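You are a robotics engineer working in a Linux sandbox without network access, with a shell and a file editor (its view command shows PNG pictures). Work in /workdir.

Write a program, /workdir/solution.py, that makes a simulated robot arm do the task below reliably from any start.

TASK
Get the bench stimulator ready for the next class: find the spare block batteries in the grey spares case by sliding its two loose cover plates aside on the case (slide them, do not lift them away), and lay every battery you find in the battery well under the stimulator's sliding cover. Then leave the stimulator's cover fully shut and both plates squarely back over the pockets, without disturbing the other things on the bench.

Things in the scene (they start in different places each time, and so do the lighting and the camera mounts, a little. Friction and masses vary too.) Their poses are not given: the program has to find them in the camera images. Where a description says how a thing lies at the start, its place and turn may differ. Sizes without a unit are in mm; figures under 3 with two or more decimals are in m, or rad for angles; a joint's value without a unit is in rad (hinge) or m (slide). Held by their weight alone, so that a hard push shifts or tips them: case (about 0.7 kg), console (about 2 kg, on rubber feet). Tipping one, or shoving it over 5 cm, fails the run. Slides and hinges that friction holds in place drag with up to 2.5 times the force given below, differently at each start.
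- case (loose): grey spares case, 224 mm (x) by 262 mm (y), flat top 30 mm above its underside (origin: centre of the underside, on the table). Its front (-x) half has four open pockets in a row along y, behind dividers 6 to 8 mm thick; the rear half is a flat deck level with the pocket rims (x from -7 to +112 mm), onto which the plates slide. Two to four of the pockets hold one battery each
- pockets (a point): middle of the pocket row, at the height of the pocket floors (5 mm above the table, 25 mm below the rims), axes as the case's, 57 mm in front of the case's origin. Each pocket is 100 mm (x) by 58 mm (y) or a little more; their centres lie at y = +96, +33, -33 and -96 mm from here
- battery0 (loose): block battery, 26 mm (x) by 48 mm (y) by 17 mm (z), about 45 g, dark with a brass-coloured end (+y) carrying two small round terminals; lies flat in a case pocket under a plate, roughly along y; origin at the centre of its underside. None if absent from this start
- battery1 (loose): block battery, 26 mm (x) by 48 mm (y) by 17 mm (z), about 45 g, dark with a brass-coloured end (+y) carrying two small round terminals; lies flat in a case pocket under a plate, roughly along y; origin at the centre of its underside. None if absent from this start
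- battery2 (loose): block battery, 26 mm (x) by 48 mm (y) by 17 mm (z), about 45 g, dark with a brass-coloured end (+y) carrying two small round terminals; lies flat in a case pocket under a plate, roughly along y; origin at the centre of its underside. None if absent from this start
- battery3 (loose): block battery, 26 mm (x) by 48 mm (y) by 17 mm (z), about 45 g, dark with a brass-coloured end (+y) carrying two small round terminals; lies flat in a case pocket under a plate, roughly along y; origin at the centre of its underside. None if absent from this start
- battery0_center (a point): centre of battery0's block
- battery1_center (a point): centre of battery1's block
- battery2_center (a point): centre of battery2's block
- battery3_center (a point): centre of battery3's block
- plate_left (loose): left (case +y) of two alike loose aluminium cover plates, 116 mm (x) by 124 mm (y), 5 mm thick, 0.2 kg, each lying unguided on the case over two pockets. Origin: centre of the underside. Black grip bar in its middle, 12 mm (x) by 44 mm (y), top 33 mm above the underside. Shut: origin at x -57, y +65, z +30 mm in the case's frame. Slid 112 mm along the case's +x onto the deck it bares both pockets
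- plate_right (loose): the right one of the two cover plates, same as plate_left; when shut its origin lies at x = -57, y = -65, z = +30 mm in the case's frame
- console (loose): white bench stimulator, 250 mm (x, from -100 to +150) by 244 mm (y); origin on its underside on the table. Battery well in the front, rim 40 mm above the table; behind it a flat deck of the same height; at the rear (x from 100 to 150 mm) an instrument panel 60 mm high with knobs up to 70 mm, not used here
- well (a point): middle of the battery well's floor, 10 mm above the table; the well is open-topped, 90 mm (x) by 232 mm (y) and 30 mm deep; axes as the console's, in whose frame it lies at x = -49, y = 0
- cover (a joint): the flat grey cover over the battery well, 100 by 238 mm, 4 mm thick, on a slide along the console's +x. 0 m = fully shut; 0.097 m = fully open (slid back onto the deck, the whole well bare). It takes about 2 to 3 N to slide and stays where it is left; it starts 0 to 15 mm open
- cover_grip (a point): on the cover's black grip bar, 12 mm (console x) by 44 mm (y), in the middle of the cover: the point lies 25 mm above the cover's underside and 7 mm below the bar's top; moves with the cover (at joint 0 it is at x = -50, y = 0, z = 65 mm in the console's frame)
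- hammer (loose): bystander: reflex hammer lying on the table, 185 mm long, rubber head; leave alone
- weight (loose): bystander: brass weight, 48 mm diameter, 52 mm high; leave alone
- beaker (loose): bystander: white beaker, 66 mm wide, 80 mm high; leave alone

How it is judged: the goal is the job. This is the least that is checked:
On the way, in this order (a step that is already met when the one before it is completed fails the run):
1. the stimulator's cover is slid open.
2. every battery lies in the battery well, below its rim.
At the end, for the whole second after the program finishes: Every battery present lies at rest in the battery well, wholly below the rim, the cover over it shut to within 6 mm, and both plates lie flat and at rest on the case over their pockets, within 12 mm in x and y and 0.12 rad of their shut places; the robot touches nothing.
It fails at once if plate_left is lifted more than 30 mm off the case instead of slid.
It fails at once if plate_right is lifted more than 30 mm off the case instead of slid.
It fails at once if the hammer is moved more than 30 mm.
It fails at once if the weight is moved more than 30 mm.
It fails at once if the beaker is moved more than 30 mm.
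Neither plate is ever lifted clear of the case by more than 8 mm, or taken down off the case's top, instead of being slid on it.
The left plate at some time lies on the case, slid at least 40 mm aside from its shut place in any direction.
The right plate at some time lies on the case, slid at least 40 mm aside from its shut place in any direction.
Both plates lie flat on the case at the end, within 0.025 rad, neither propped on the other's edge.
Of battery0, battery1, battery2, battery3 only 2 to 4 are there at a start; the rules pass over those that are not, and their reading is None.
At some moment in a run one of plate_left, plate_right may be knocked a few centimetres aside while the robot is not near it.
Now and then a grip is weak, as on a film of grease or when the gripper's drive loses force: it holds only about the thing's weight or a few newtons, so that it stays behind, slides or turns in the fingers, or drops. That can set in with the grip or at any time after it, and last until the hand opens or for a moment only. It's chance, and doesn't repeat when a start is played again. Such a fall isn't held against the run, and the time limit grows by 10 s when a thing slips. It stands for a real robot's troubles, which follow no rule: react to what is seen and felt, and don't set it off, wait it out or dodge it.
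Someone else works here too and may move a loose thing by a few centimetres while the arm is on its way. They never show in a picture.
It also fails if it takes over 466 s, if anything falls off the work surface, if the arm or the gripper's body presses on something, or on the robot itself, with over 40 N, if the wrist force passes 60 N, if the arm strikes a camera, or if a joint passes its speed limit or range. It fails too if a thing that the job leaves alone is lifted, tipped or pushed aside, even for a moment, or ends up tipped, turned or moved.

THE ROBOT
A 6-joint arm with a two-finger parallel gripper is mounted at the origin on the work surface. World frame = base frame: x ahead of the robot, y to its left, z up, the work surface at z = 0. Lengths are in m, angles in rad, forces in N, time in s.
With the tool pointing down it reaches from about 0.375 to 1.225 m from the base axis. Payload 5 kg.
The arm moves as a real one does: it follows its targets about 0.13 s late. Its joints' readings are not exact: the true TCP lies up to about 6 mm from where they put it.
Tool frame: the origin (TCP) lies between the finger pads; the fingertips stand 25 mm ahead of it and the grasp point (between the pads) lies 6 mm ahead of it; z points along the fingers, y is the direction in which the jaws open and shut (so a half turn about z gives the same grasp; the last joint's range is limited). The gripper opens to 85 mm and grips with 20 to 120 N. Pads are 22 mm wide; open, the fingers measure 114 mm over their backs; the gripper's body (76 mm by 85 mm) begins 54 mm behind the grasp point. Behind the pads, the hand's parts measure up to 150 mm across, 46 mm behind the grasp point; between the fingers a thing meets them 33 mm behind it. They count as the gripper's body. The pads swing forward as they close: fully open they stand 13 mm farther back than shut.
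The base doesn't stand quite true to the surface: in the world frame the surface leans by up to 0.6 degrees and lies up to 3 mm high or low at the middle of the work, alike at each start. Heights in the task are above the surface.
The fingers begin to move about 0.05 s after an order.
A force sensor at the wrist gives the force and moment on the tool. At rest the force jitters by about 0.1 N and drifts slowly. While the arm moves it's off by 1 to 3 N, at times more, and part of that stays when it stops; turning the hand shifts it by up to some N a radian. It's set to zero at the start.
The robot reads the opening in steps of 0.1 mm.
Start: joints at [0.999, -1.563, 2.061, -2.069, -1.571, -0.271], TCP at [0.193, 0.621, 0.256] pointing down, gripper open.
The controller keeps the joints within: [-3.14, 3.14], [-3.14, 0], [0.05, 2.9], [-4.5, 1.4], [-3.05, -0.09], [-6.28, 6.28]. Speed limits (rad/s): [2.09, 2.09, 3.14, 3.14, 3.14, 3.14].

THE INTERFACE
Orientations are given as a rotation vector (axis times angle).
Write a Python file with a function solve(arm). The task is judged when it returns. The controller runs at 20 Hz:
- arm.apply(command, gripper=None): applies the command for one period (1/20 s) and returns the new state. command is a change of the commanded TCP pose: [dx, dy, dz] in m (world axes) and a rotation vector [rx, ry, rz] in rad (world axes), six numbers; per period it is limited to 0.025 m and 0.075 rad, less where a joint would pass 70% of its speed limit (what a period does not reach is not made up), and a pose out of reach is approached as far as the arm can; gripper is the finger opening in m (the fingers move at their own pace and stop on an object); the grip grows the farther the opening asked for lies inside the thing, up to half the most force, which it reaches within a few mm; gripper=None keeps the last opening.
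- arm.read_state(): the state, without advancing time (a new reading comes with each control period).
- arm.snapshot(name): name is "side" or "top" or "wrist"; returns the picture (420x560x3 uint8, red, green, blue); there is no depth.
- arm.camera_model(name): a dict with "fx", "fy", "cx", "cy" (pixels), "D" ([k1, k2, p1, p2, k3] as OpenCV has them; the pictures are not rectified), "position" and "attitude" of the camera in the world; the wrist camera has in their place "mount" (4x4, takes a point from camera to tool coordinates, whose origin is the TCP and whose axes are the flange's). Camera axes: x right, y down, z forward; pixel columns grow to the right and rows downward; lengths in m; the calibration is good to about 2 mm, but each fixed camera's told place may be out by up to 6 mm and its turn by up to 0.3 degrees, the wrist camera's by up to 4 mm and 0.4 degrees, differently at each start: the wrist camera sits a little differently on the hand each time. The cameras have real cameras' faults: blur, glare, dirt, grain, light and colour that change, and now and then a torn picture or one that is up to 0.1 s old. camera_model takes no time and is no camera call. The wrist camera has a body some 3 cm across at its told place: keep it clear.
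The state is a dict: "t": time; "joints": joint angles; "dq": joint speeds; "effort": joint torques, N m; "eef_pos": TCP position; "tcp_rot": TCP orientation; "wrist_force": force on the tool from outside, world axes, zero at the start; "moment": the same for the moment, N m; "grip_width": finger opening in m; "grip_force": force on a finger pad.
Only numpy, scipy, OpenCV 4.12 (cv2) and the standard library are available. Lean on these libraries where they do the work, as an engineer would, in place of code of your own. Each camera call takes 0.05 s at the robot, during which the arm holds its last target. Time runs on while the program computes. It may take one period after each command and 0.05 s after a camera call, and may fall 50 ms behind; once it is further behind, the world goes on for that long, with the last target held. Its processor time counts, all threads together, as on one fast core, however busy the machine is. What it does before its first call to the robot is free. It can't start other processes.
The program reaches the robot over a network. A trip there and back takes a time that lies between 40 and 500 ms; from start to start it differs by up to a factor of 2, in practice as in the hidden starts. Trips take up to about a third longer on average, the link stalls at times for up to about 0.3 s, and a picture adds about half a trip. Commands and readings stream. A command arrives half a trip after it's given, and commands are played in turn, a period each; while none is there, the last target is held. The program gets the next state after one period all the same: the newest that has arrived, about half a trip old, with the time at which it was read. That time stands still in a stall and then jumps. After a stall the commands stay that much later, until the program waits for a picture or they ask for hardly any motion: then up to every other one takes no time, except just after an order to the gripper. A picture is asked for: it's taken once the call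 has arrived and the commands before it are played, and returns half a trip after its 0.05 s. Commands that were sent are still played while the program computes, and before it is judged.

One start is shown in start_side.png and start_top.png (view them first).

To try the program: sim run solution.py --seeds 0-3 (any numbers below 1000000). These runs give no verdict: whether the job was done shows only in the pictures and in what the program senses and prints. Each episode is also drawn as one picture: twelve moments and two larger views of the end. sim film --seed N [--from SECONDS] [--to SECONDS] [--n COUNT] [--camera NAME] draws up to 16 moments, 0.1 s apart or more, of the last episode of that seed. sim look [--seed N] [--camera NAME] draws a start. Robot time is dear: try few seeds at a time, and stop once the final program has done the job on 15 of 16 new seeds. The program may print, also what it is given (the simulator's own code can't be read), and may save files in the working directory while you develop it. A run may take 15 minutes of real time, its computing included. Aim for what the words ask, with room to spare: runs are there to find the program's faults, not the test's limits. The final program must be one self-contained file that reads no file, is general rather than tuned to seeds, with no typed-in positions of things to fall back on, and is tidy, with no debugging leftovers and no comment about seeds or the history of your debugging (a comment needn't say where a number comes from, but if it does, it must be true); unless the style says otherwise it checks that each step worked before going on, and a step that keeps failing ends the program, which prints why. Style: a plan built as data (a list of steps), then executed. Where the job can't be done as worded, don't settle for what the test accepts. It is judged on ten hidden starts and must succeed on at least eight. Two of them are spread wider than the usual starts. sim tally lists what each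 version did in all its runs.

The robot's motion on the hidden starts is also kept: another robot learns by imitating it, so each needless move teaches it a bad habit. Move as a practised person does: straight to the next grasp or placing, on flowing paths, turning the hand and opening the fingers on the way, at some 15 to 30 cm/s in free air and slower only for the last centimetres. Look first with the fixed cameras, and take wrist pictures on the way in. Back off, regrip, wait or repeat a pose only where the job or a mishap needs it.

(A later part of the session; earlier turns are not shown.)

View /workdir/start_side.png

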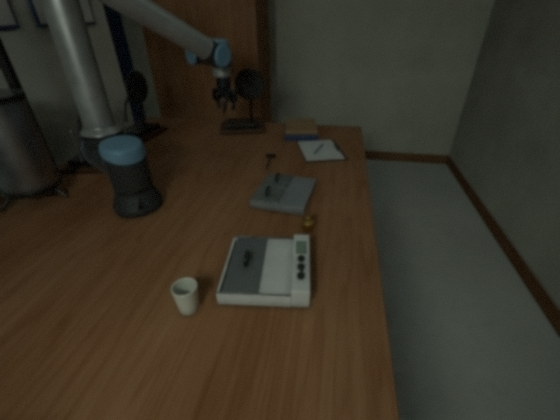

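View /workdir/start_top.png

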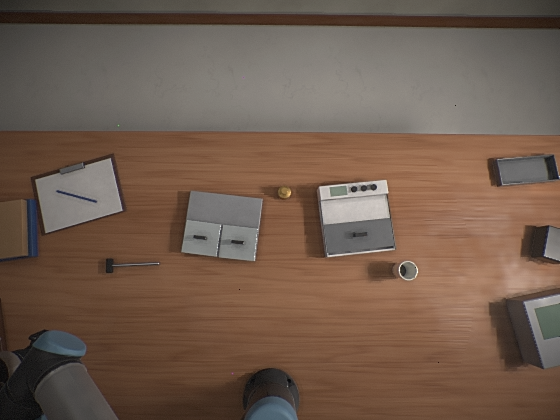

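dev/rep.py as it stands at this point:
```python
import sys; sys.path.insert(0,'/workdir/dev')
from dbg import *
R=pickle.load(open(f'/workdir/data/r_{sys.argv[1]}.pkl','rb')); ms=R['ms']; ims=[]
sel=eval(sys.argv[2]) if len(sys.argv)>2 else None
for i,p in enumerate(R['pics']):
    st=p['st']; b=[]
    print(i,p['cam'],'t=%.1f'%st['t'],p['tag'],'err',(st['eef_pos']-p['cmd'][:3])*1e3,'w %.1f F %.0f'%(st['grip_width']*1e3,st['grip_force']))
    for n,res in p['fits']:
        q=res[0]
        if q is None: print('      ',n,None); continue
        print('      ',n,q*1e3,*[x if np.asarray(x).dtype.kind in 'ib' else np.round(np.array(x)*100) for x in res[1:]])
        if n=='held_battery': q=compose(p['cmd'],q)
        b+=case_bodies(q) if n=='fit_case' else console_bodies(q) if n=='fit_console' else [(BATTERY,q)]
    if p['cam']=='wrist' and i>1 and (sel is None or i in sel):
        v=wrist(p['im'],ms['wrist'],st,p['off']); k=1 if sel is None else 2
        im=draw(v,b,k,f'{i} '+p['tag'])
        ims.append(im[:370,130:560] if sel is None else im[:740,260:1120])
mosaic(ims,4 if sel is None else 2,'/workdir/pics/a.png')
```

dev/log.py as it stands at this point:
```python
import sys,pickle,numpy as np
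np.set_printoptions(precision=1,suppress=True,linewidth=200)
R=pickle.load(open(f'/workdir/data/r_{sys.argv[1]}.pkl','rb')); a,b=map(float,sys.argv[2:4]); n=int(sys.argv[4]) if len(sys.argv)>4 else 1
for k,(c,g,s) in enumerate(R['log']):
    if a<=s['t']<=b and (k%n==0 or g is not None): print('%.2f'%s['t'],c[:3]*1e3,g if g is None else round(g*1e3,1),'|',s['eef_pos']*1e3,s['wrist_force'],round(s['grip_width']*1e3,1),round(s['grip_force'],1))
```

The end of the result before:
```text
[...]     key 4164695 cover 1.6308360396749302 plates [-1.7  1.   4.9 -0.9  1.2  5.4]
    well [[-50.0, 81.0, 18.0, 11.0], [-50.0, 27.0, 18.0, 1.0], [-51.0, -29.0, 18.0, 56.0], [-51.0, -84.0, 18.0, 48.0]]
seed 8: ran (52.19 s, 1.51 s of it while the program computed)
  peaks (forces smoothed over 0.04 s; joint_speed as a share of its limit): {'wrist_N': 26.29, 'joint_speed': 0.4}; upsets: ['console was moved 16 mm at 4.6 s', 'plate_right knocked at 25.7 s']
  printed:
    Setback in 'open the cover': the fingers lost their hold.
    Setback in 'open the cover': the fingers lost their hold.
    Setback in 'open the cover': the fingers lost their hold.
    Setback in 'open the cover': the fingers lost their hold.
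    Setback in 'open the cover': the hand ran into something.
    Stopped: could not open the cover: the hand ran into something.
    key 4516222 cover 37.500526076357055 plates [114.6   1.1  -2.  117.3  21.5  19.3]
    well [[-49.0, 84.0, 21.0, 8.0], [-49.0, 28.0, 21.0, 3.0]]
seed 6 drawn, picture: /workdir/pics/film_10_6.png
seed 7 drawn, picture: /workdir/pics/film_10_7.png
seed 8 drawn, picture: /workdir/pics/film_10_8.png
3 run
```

```bash
cd /workdir; ls data; python3 dev/rep.py 4164695 | tail -n +8; cp pics/a.png pics/b.png; python3 dev/rep.py 4516222
```

View /workdir/pics/a.png

View /workdir/pics/film_10_6.png

```text
old
p0_4371810.pkl
p1_4196680.pkl
p1_4371810.pkl
p2_4310956.pkl
p2_4441250.pkl
r_4164695.pkl
r_4516222.pkl
side
top
wr
       fit_case [ 647.9 -174.3    4.   -80.1  -57.5   64.5   -6.5  -57.4  -66.    16.2] [ 94. 100. 100.] [70 59  9]
       battery_at [ 592.4 -243.1   17.5 -480.1    0.     0. ] 0.0 0.0
       fallen_battery [  580.4  -191.4    58.4 -1375.6   459.8   -66.9] 17.0 44.0
       battery_at [ 587.7 -181.7   17.5 -480.1    0.     0. ] 0.0 0.0
       fallen_battery [  594.   -102.3    80.  -3010.1     0.   1570.9] 22.0 33.0
4 wrist t=17.5 slide the right plate aside err [ 0. -0.  0.] w 36.0 F 0
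       fit_case [ 644.9 -174.6    4.9  -78.1   56.5   66.     4.4  -55.7  -65.5   13.9] [ 83. 100.  95.] [89 33 61]
       battery_at [ 583.6 -136.8   18.5 -269.5   -0.1    0. ] 48.0 82.0
5 wrist t=22.4 lay the batteries in the well err [ 0. -0.  0.] w 44.1 F 0
       fit_case [ 643.9 -173.8    5.6  -80.1   56.9   66.     7.5   54.2  -66.1    3.8] [ 86. 100. 100.] [136  53  60]
       battery_at [ 580.2 -265.2   19.1 -304.9    0.    -0. ] 47.0 68.0
       battery_at [ 600.5  -74.9   19.1 -200.7   -0.     0. ] 51.0 88.0
       battery_at [ 585.  -203.8   19.1  -48.9   -0.    -0. ] 45.0 68.0
       battery_at [ 582.9 -136.    19.1 -275.6   -0.    -0. ] 50.0 75.0
6 wrist t=24.3 lay the batteries in the well err [-0.  0. -0.] w 44.1 F 0
       fit_case [ 645.4 -173.9    4.9  -80.1   56.8   66.2    5.3   54.1  -66.2    4.6] [ 89. 100. 100.] [112  49  49]
       battery_at [ 586.3 -203.7   18.4  -53.1   -0.    -0. ] 44.0 62.0
       battery_at [ 602.2  -75.    18.4 -198.3   -0.    -0. ] 41.0 91.0
       battery_at [ 584.4 -136.    18.4 -273.    -0.    -0. ] 47.0 82.0
       battery_at [ 581.3 -265.4   18.4 -303.     0.1   -0. ] 48.0 79.0
7 wrist t=29.8 lay the batteries in the well err [-0. -0. -0.] w 24.3 F 60
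       fit_console [584.7 280.5   8.1 101.2  95.8] [79. 86.] [119  14]
       held_battery [ -0.3  -0.  -21.5   1.1   4.7  -2.6] False
8 wrist t=34.3 lay the batteries in the well err [-0.  0. -0.] w 44.1 F 0
       fit_case [ 646.1 -174.1    5.9  -86.8   19.6   54.7   65.3   52.8  -66.2   19.7] [ 76.  98. 100.] [143  56   6]
       battery_at [ 604.5  -74.8   19.3 -172.4   -0.    -0. ] 41.0 61.0
       battery_at [ 585.6 -135.4   19.3 -289.4    0.    -0. ] 45.0 92.0
9 wrist t=36.4 slide the left plate aside err [-0.  0. -0.] w 36.0 F 0
       fit_case [ 646.8 -173.8    5.4  -79.7   20.    53.9   61.8   53.2  -70.4   37. ] [98. 93. 82.] [132  60  17]
       battery_at [ 603.3  -75.1   18.9 -197.    -0.1    0. ] 56.0 97.0
       battery_at [ 585.4 -135.6   18.9 -260.9    0.    -0. ] 43.0 75.0
10 wrist t=38.5 slide the left plate aside err [-0. -0. -0.] w 36.0 F 0
       fit_case [ 645.6 -174.4    4.7  -79.9   19.4   54.4   57.4   53.5  -70.    35.8] [95. 88. 95.] [124  40  60]
       battery_at [ 584.5 -136.3   18.2 -278.2   -0.     0. ] 53.0 88.0
       battery_at [ 581.2 -265.6   18.2 -268.    -0.     0. ] 44.0 79.0
11 wrist t=42.6 slide the left plate aside err [0. 0. 0.] w 36.0 F 0
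       fit_case [ 646.2 -172.5    5.4  -79.8   20.4   58.1   15.5   53.   -66.5    3.3] [98. 92. 65.] [127  61  17]
       battery_at [ 602.8  -73.8   18.9 -191.1   -0.1   -0. ] 58.0 91.0
       battery_at [ 584.8 -134.6   18.8 -264.8    0.     0. ] 42.0 69.0
12 wrist t=47.0 lay the batteries in the well err [ 0. -0.  0.] w 44.1 F 0
       fit_case [ 644.9 -173.2    5.5  -81.3   54.3   66.5    4.8   53.   -66.     4.2] [ 79. 100. 100.] [137  49   6]
       battery_at [ 601.7  -74.3   18.9 -230.2   -0.    -0. ] 41.0 62.0
       battery_at [ 584.4 -135.2   18.9 -278.5    0.    -0. ] 50.0 91.0
13 wrist t=51.7 lay the batteries in the well err [-0. -0. -0.] w 25.8 F 9
       fit_console [584.2 281.6   7.8 101.8  95.4] [100.  83.] [91 35]
       battery_at [526.8 358.7  26.2  94.8   0.    0. ] 64.0 89.0
       held_battery [ -0.3   0.3 -21.5  -0.2  -3.4  -2.1] False
14 wrist t=56.5 lay the batteries in the well err [-0. -0. -0.] w 44.1 F 0
       fit_case [ 645.7 -174.     5.1  -79.7   54.5   65.8    4.7   53.5  -66.2   -0.3] [ 86.  97. 100.] [117  69  25]
       battery_at [ 584.8 -136.4   18.6 -327.     0.    -0. ] 41.0 63.0
15 wrist t=61.4 lay the batteries in the well err [-0. -0. -0.] w 24.5 F 59
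       fit_console [584.  281.8   7.5  98.6  95.5] [100.  81.] [61 43]
       battery_at [532.3 303.9  26.   93.6   0.1   0. ] 63.0 86.0
       battery_at [526.7 358.3  26.  104.1  -0.   -0. ] 53.0 86.0
       held_battery [ -0.1   0.3 -20.3   3.7 -27.8  -1. ] False
16 wrist t=66.3 lay the batteries in the well err [-0.  0. -0.] w 44.1 F 0
       fit_case [ 644.9 -174.5    4.8  -78.9   54.1   66.     7.8   53.3  -66.     2.4] [ 79. 100. 100.] [121  24  69]
       battery_at [ 579.7 -265.6   18.2 -374.     0.     0. ] 44.0 67.0
17 wrist t=71.7 lay the batteries in the well err [-0. -0. -0.] w 24.5 F 58
       fit_console [583.8 281.9   7.1  97.2  95.5] [100.  81.] [58 42]
       battery_at [536.8 248.   25.6 138.    0.    0. ] 63.0 91.0
       battery_at [532.1 303.4  25.6 101.7  -0.   -0. ] 53.0 82.0
       held_battery [ -0.1   0.3 -21.7  17.8   2.6   1.9] False
18 wrist t=75.1 shut the cover err [-0.  0. -0.] w 36.0 F 0
       fit_console [584.5 281.6   7.4  97.9  95.7] [100.  98.] [100  42]
       battery_at [532.4 303.5  25.8  98.9   0.    0. ] 62.0 89.0
       battery_at [526.9 357.8  25.8 109.   -0.1   0. ] 60.0 93.0
       battery_at [537.  248.   25.8 153.6   0.    0. ] 58.0 82.0
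       battery_at [542.5 192.7  25.8 145.9   0.   -0. ] 46.0 76.0
19 wrist t=78.9 shut the cover err [-0. -0. -0.] w 36.0 F 0
       fit_console [593.3 281.3   7.4 101.9  77.1] [57. 55.] [37 29]
20 wrist t=80.7 shut the cover err [-0. -0. -0.] w 36.0 F 0
       fit_console [553.4 277.7   7.  100.1  30. ] [100.  93.] [101  43]
21 wrist t=84.4 shut the cover err [-0. -0. -0.] w 36.0 F 0
       fit_console [551.4 277.4   6.2 103.4   1.6] [100.  81.] [41 32]
22 wrist t=87.6 slide the left plate back err [-0.  0. -0.] w 36.0 F 0
       fit_case [ 646.4 -174.1    4.9  -80.    54.4   65.8    4.1   54.   -66.1    4.2] [ 93. 100. 100.] [134  60  11]
23 wrist t=93.0 slide the right plate back err [-0.  0. -0.] w 36.0 F 0
       fit_case [ 645.7 -174.4    4.5  -81.5  -56.9   66.     2.1   53.5  -65.9    5.7] [ 89. 100. 100.] [110  35  61]
24 wrist t=97.7 check the plates err [ 0. -0. -0.] w 36.0 F 0
       fit_case [ 646.4 -174.9    4.4  -81.   -58.7   66.     4.9  -57.9  -63.8    5.4] [88. 96. 97.] [66 53 60]
       battery_at [ 611.5 -302.1   17.9  305.6   -0.    -0. ] 15.0 38.0
       fallen_battery [  579.6  -254.8    80.4 -1031.6     0.1  1570.8] 19.0 32.0
0 top t=0.4 find the case and the stimulator err [ 0. -0. -0.] w 85.4 F 0
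1 wrist t=1.2 find the case and the stimulator err [ 0. -0. -0.] w 85.4 F 0
       fit_console [ 459.2 -172.4    0.   -43.6    7.7] [100.  96.] [177  47]
       fit_case [501.2 218.3   0.6  77.8 -57.2  66.1   2.5 -58.3 -67.8  -4.4] [ 95.  99. 100.] [169  69  69]
2 wrist t=5.6 open the cover err [-0.  0. -0.] w 36.0 F 0
       fit_console [ 470.4 -161.6    4.4  -40.3    8.1] [94. 81.] [85 37]
3 wrist t=11.0 slide the left plate aside err [ 0.  -0.1 -0. ] w 36.0 F 0
       fit_case [505.3 222.6   6.6  81.7 -57.9  64.2  -8.4 -59.9 -65.3  -9. ] [ 97. 100. 100.] [70 60 11]
4 wrist t=16.2 slide the right plate aside err [0. 0. 0.] w 36.0 F 0
       fit_case [503.7 220.2   7.5  83.9  57.3  66.3   0.5 -58.  -64.6  -8.7] [ 92. 100. 100.] [88 35 61]
       battery_at [ 436.8  247.1   21.  -113.1   -0.    -0. ] 47.0 78.0
5 wrist t=20.9 lay the batteries in the well err [ 0.  0. -0.] w 44.1 F 0
       fit_case [502.  220.6   8.3  83.6  57.9  65.9  -2.4  54.8 -66.6  -3.4] [ 92. 100. 100.] [125  53  61]
       battery_at [ 450.6  120.2   21.8 -192.3    0.     0. ] 45.0 70.0
       battery_at [442.  180.7  21.8 129.   -0.   -0. ] 44.0 61.0
       battery_at [440.  310.7  21.8 249.3  -0.1  -0. ] 53.0 86.0
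       battery_at [ 435.6  247.5   21.8 -115.5   -0.    -0. ] 57.0 89.0
6 wrist t=22.4 lay the batteries in the well err [-0. -0. -0.] w 44.1 F 0
       fit_case [503.4 220.8   7.7  82.3  57.6  66.1  -2.   54.6 -66.5  -4.4] [ 87. 100. 100.] [109  49  49]
       battery_at [443.5 181.1  21.2 105.9  -0.   -0. ] 46.0 71.0
       battery_at [453.7 120.5  21.2 -78.    0.1  -0. ] 46.0 72.0
       battery_at [ 437.2  247.6   21.2 -115.7   -0.    -0. ] 52.0 89.0
       battery_at [442.2 311.2  21.2 249.3  -0.   -0.1] 43.0 70.0
7 wrist t=26.6 lay the batteries in the well err [-0.  0. -0.] w 24.3 F 59
       fit_console [ 471.5 -161.8    4.6  -30.9   76.9] [82. 14.] [119  14]
       held_battery [ -0.3   0.3 -21.6   7.7  14.3   0.2] False
8 wrist t=29.9 lay the batteries in the well err [-0. -0. -0.] w 44.1 F 0
       fit_case [503.7 220.5   7.6  81.5  60.1  66.1  -6.1  60.3 -43.5  19.3] [93. 42. 97.] [123  24  71]
       battery_at [454.3 119.8  21.1 -81.5  -0.   -0.1] 44.0 71.0
       battery_at [ 437.1  247.5   21.1 -114.1    0.     0. ] 47.0 93.0
9 wrist t=33.9 lay the batteries in the well err [-0.  0. -0.] w 24.3 F 59
       fit_console [ 470.6 -160.9    4.6  -39.8   84.8] [100.  42.] [93 36]
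       held_battery [ -0.3  -0.  -21.3   2.5  -2.2  -0.8] False
10 wrist t=37.0 open the cover err [-0. -0. -0.] w 36.0 F 0
       fit_console [ 471.1 -159.9    4.1  -39.4   44.2] [98. 32.] [113  44]
11 wrist t=40.8 open the cover err [ 0. -0. -0.] w 36.0 F 0
       fit_console [ 496.  -161.3    4.6  -39.3   36.6] [95. 33.] [106  36]
12 wrist t=44.3 open the cover err [0.1 0.  0. ] w 36.0 F 0
       fit_console [ 507.2 -161.1    4.6  -38.8   37.5] [95. 40.] [109  35]
13 wrist t=48.0 open the cover err [ 0.  0. -0.] w 36.0 F 0
       fit_console [ 519.5 -161.1    4.6  -38.4   37.5] [95. 40.] [109  35]
```

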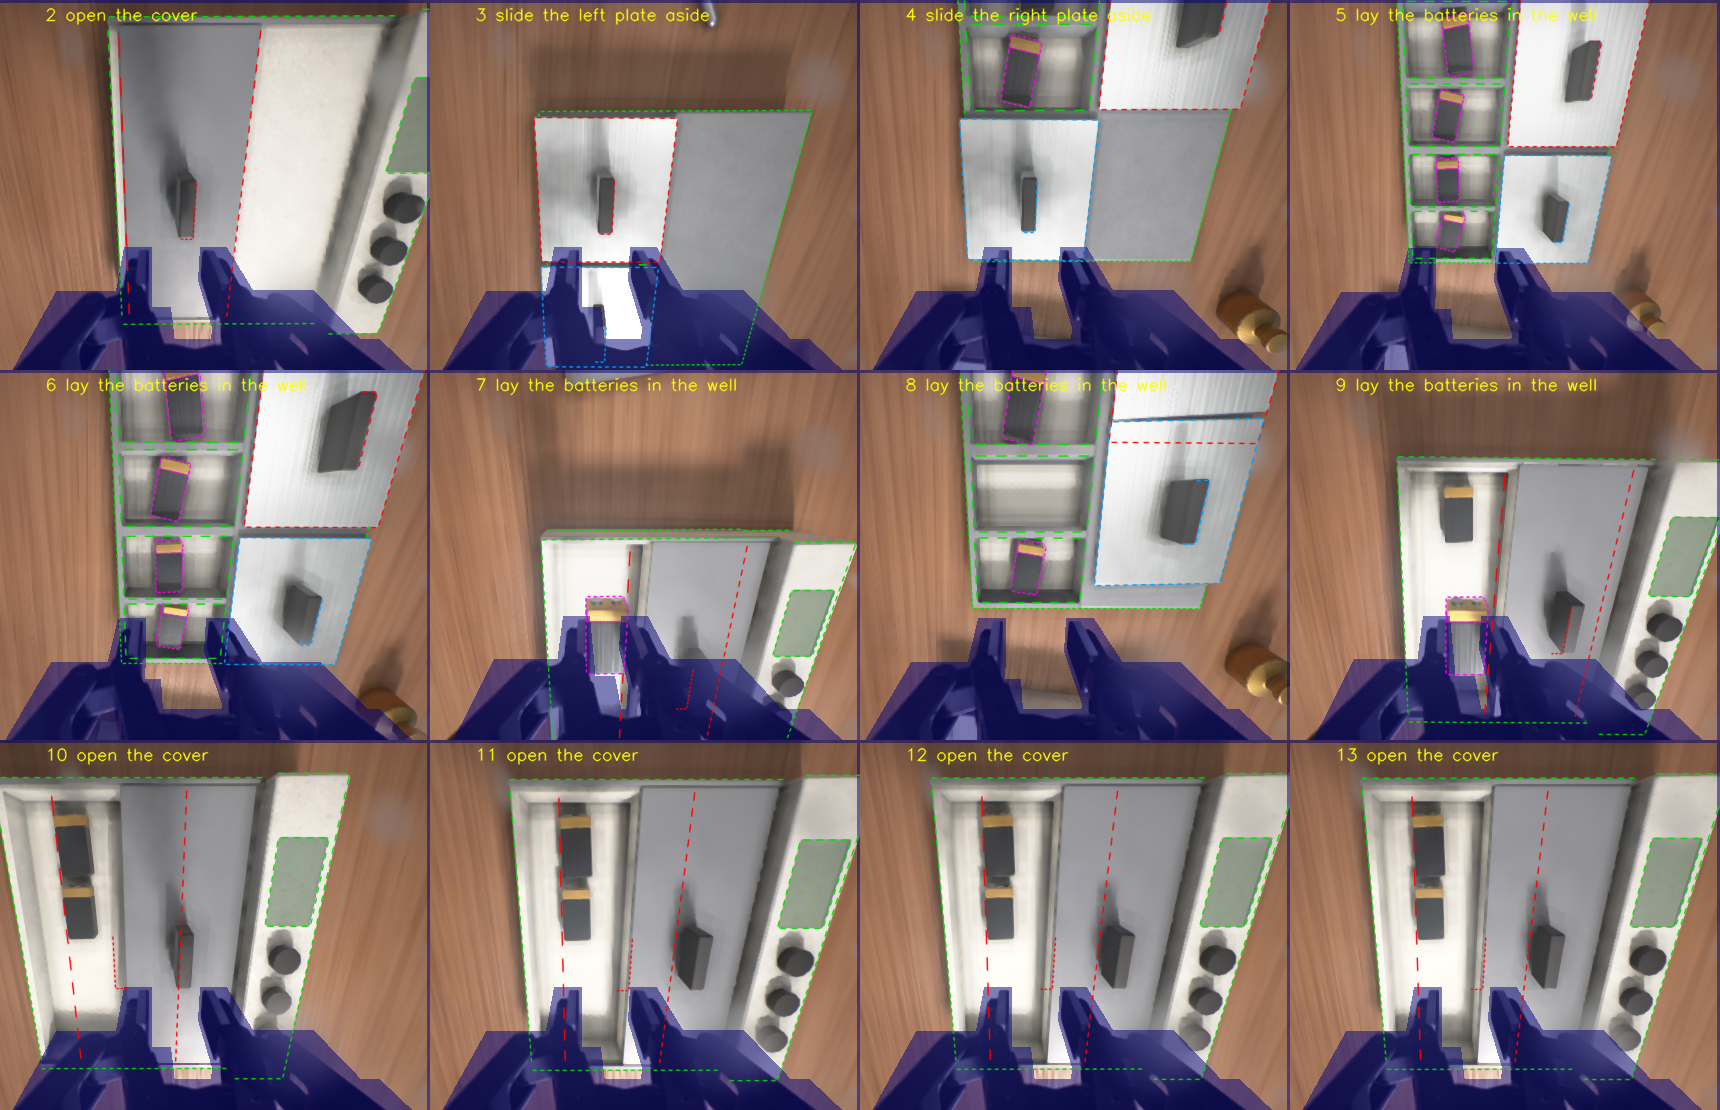

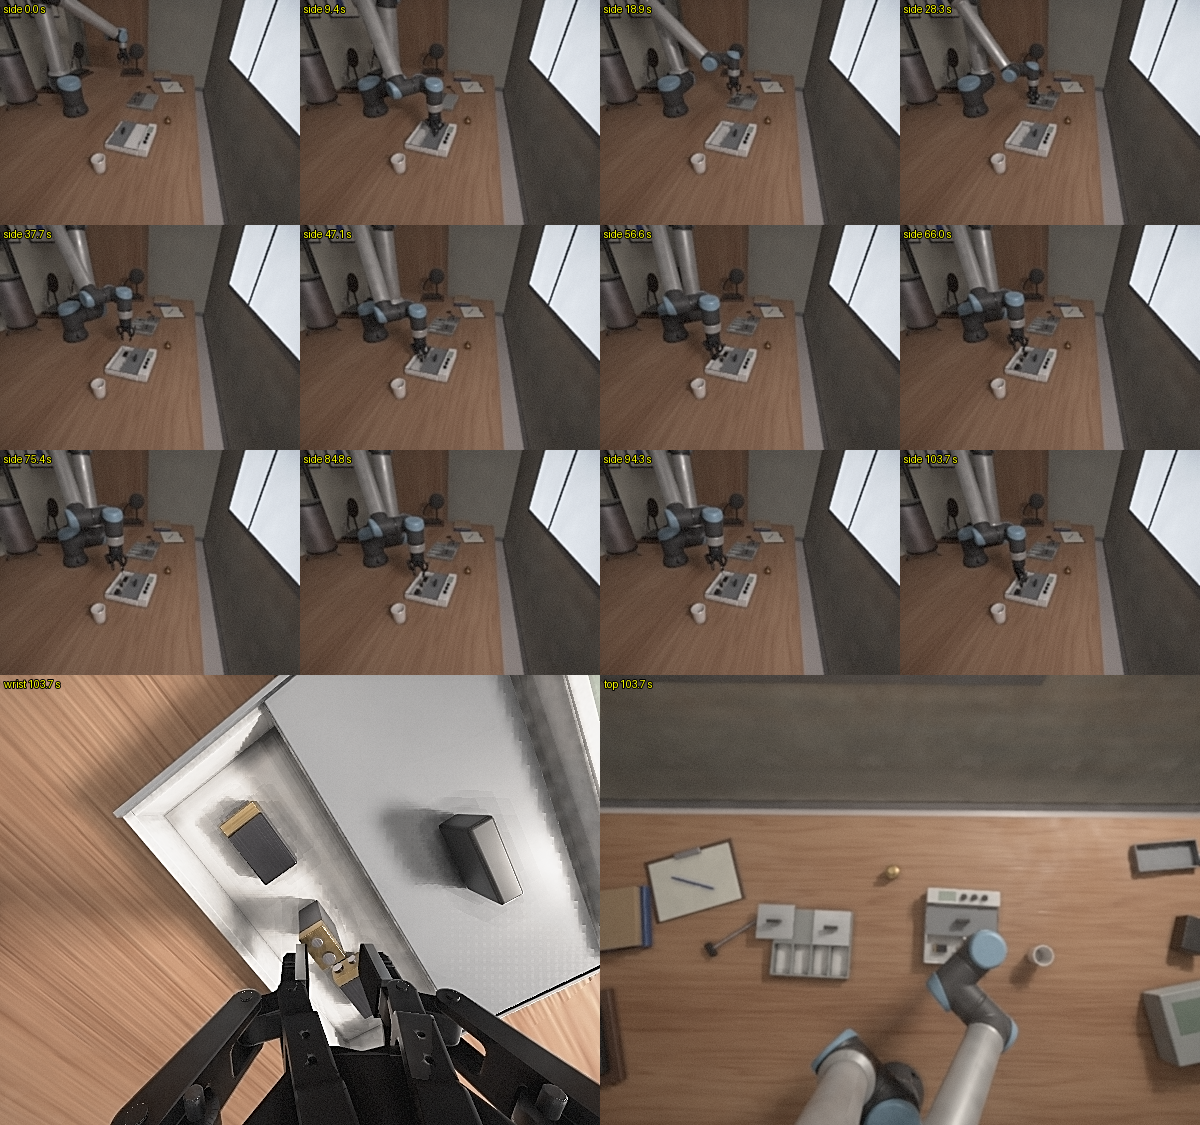

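```bash
cd /workdir; python3 dev/log.py 4164695 76 79 1; echo; python3 dev/log.py 4164695 6 9 2; sim film --seed 6 --from 45.5 --to 49 --n 16 --camera wrist
```

```text
76.03 [ 0.   0.  -2.5] None | [633.3 246.4 152.7] [-0.3 -1.1  0.9] 36.0 0.0
76.08 [ 0.   0.  -1.5] None | [633.  250.2 149.2] [-0.5 -1.4  0.9] 36.0 0.0
76.12 [ 0.   0.  -0.6] None | [632.6 254.9 144.7] [-0.4 -0.4  1.1] 36.0 0.0
76.17 [ 0.   0.  -0.1] None | [632.2 260.2 139.6] [-0.4  0.2  0.4] 36.0 0.0
76.20 [0. 0. 0.] None | [631.9 263.  137. ] [-0.9 -0.4 -0.4] 36.0 0.0
76.25 [0. 0. 0.] None | [631.5 268.7 131.7] [-0.1 -0.4  0.2] 36.0 0.0
76.30 [0. 0. 0.] 11.2 | [631.  274.2 126.1] [-1.2  0.6  1.2] 36.0 0.0
76.35 [0. 0. 0.] None | [630.7 279.1 120. ] [-1.4  0.3  0.6] 36.0 0.0
76.41 [0. 0. 0.] None | [630.4 282.9 112.1] [-1.8 -0.1 -0.6] 36.0 0.0
76.46 [0. 0. 0.] None | [630.1 284.6 105.5] [-0.2  0.2 -1.3] 36.0 0.0
76.51 [0. 0. 0.] None | [629.9 285.4  99.6] [ 0.4  0.2 -0.5] 36.0 0.0
76.56 [0. 0. 0.] None | [629.8 285.8  94.7] [ 0.1  0.2 -1. ] 36.0 0.0
76.61 [-0.4 -0.   0. ] None | [629.8 285.9  90.8] [-0.6 -0.2 -0.4] 36.0 0.0
76.66 [-1.5 -0.1 -0. ] None | [629.8 286.   87.6] [-0.4 -0.2 -0.6] 36.0 0.0
76.71 [-3.4 -0.3 -0. ] None | [629.8 286.   85. ] [-0.2  0.4 -0.2] 36.0 0.0
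76.76 [-5.1 -0.5 -0. ] None | [629.8 286.   83.2] [-0.2  0.2 -0.5] 36.0 0.0
76.83 [-6.2 -0.6 -0. ] None | [629.8 286.   81.8] [-0.3  0.1 -0.1] 33.6 0.0
76.88 [-6.5 -0.6 -0. ] None | [629.9 286.   81.5] [-0.3 -0.1 -0.1] 26.4 0.0
76.93 [-6.5 -0.6 -0. ] None | [629.9 286.   81.4] [-0.3  0.2 -0. ] 19.0 0.0
76.98 [-6.5 -0.6 -0. ] None | [629.9 286.   81.4] [-3.6 -1.   3.3] 12.1 2.2
77.03 [-6.5 -0.6  0. ] None | [629.8 286.   81.4] [-4.1 -0.8  4.1] 11.7 19.8
77.08 [-6.5 -0.6  0. ] None | [629.8 286.   81.4] [-3.7 -0.7  3.7] 11.7 19.8
77.13 [-6.5 -0.6  0. ] None | [629.8 286.   81.4] [-2.4 -0.4  2.6] 11.7 19.7
77.18 [-6.5 -0.6  0. ] None | [629.7 286.   81.4] [ 4.9  1.  -3.5] 11.7 19.2
77.21 [-6.5 -0.6 -0. ] None | [629.4 286.   81.5] [ 5.2  1.5 -5.1] 11.7 19.2
77.26 [-6.5 -0.6 -0. ] None | [628.  285.8  81.5] [ 5.9  1.8 -5.3] 11.7 19.2
77.31 [-6.2 -0.6 -0. ] None | [625.1 285.6  81.4] [ 4.5  1.1 -5.3] 11.7 19.2
77.36 [-5.2 -0.5 -0. ] None | [622.5 285.3  81.4] [ 4.   0.3 -3.6] 11.7 19.4
77.42 [-4.1 -0.4 -0. ] None | [619.4 285.   81.4] [ 6.1  2.3 -6.1] 11.7 19.1
77.47 [-3.  -0.3 -0. ] None | [615.3 284.6  81.4] [ 5.9  2.4 -6.3] 11.7 19.1
77.53 [-2.1 -0.2 -0. ] None | [610.  284.1  81.3] [ 6.2  3.  -6.7] 11.7 19.0
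77.58 [-1.1 -0.1 -0. ] None | [604.  283.5  81.3] [ 5.9  2.3 -8. ] 11.7 19.0
77.61 [-0.3 -0.  -0. ] None | [599.8 283.1  81.3] [ 5.8  2.9 -8.3] 11.7 19.0
77.62 [0. 0. 0.] None | [598.7 283.   81.3] [ 5.8  2.8 -8.4] 11.7 19.0
77.67 [0. 0. 0.] None | [592.3 282.4  81.3] [ 4.6  1.8 -8.8] 11.7 19.0
77.72 [0. 0. 0.] 36.0 | [585.9 281.7  81.2] [ 4.5  0.4 -9.2] 11.7 18.9
77.77 [0. 0. 0.] None | [579.4 281.   81.2] [ 5.   0.4 -8.5] 11.7 18.9
77.81 [0. 0. 0.] None | [574.  280.5  81.2] [ 6.5 -0.2 -8.8] 11.7 18.9
77.81 [0. 0. 0.] None | [574.  280.5  81.2] [ 6.5 -0.2 -8.8] 11.7 18.9
77.83 [0. 0. 0.] None | [570.7 280.2  81.2] [  5.7   0.8 -10. ] 11.7 18.9
77.88 [0. 0. 0.] None | [564.2 279.5  81.2] [  4.9   0.7 -10.6] 11.7 18.8
78.96 [0.  0.  0.4] None | [533.2 276.5  81.3] [-0.2  0.1 -0.2] 36.0 0.0

6.02 [ 0.   0.  -0.4] None | [542.6 262.7 123.7] [-0.5 -0.6  0.8] 36.0 0.0
6.09 [0. 0. 0.] None | [544.  266.8 120.7] [-0.6 -0.6  0.6] 36.0 0.0
6.19 [0. 0. 0.] 11.2 | [546.1 273.  111.8] [0.  1.1 0.6] 36.0 0.0
6.28 [0. 0. 0.] None | [546.4 275.2 103.7] [-0.7  1.   0.9] 36.0 0.0
6.38 [0. 0. 0.] None | [546.6 275.9  95.5] [-0.3  0.4 -0.1] 36.0 0.0
6.47 [0.4 0.  0. ] None | [546.6 276.   88.5] [-0.4  0.7  0.4] 36.0 0.0
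6.62 [ 3.4  0.3 -0. ] None | [546.5 276.   82.5] [ 0.2 -0.   0.5] 36.0 0.0
6.69 [ 6.2  0.6 -0. ] None | [546.6 276.   81.6] [-0.1  0.3  0.1] 36.0 0.0
6.79 [ 6.5  0.7 -0. ] None | [546.6 276.1  81.4] [-0.1  0.3  0.1] 23.9 0.0
6.92 [ 6.5  0.7 -0. ] None | [546.6 276.1  81.3] [-3.7 -0.5  4.9] 11.7 19.9
7.02 [6.5 0.7 0. ] None | [546.6 276.1  81.4] [-3.2 -0.4  4. ] 11.7 19.9
7.09 [6.2 0.6 0. ] None | [546.8 276.1  81.3] [-5.3 -1.2  6. ] 11.7 20.2
7.11 [4.  0.4 0. ] None | [547.  276.1  81.3] [-5.2 -1.3  6.1] 11.7 20.2
7.21 [2.  0.2 0. ] None | [550.5 276.4  81.3] [-6.1 -3.6  6.7] 11.7 20.4
7.35 [0.2 0.  0. ] None | [564.2 277.7  81.3] [-4.5 -3.3  6.2] 11.7 20.3
7.45 [0. 0. 0.] None | [576.1 278.9  81.5] [-4.3 -4.3  5. ] 11.7 20.1
7.57 [0. 0. 0.] 36.0 | [588.3 280.1  81.5] [-5.1 -5.9  9. ] 11.7 20.5
7.62 [0. 0. 0.] None | [594.3 280.7  81.5] [-4.6 -5.7  8.3] 11.7 20.5
7.70 [0. 0. 0.] None | [603.6 281.6  81.6] [-2.9 -5.2  6.7] 11.7 20.2
7.75 [0. 0. 0.] None | [606.6 281.8  81.6] [-4.9 -6.5  8.8] 11.7 20.5
7.85 [0.  0.  1.5] None | [614.1 282.6  81.6] [-4.2 -7.1  8.6] 11.7 20.6
7.97 [0.  0.  5.6] None | [623.5 283.5  81.6] [-4.2 -7.7  9.4] 11.7 20.5
8.07 [-0.1 -1.4  8.4] None | [628.2 283.9  81.7] [-4.2 -7.4  8.7] 11.7 20.5
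8.21 [-0.6 -6.2  5.4] None | [629.9 284.4  81.5] [-0.5  0.3 -0.2] 20.0 0.0
8.31 [ -1.1 -10.8   0.7] None | [629.9 284.5  81.4] [-0.4 -0.1 -0.1] 34.7 0.0
8.41 [ -1.3 -13.6   0. ] None | [630.  284.5  81.4] [-0.5  0.2 -0.2] 36.0 0.0
8.51 [ -1.4 -13.9   0. ] None | [629.9 284.5  81.6] [-0.5  0.1 -0.4] 36.0 0.0
8.58 [ -1.4 -13.9   0. ] None | [629.8 284.5  83.2] [-0.1  0.5 -0.5] 36.0 0.0
8.68 [ -1.4 -13.9   0. ] None | [629.7 284.4  90.4] [-0.2  0.6 -1.9] 36.0 0.0
8.82 [ -1.4 -13.9   0. ] None | [629.7 280.9 109.3] [0.2 1.7 0.2] 36.0 0.0
8.91 [ -1.4 -13.9   0. ] None | [629.1 272.5 118.9] [0.2 1.2 0.9] 36.0 0.0
8.98 [ -1.4 -13.9   0. ] None | [627.9 259.7 123.2] [0.8 2.4 1. ] 36.0 0.0
picture: /workdir/pics/part_0_6.png
```

View /workdir/pics/part_0_6.png

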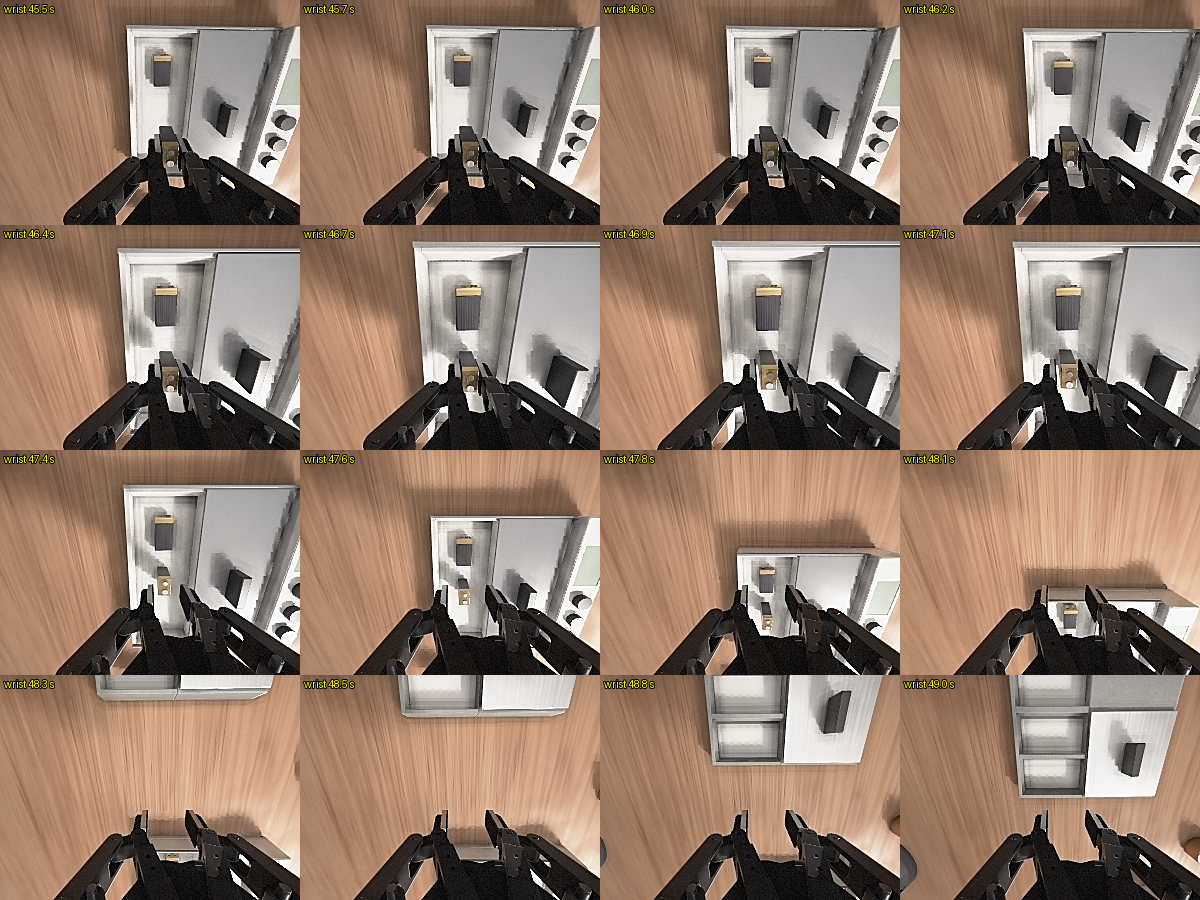

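```bash
cd /workdir; sim film --seed 6 --from 37 --to 44.5 --n 16 --camera wrist
```

```text
picture: /workdir/pics/part_1_6.png
```

View /workdir/pics/part_1_6.png

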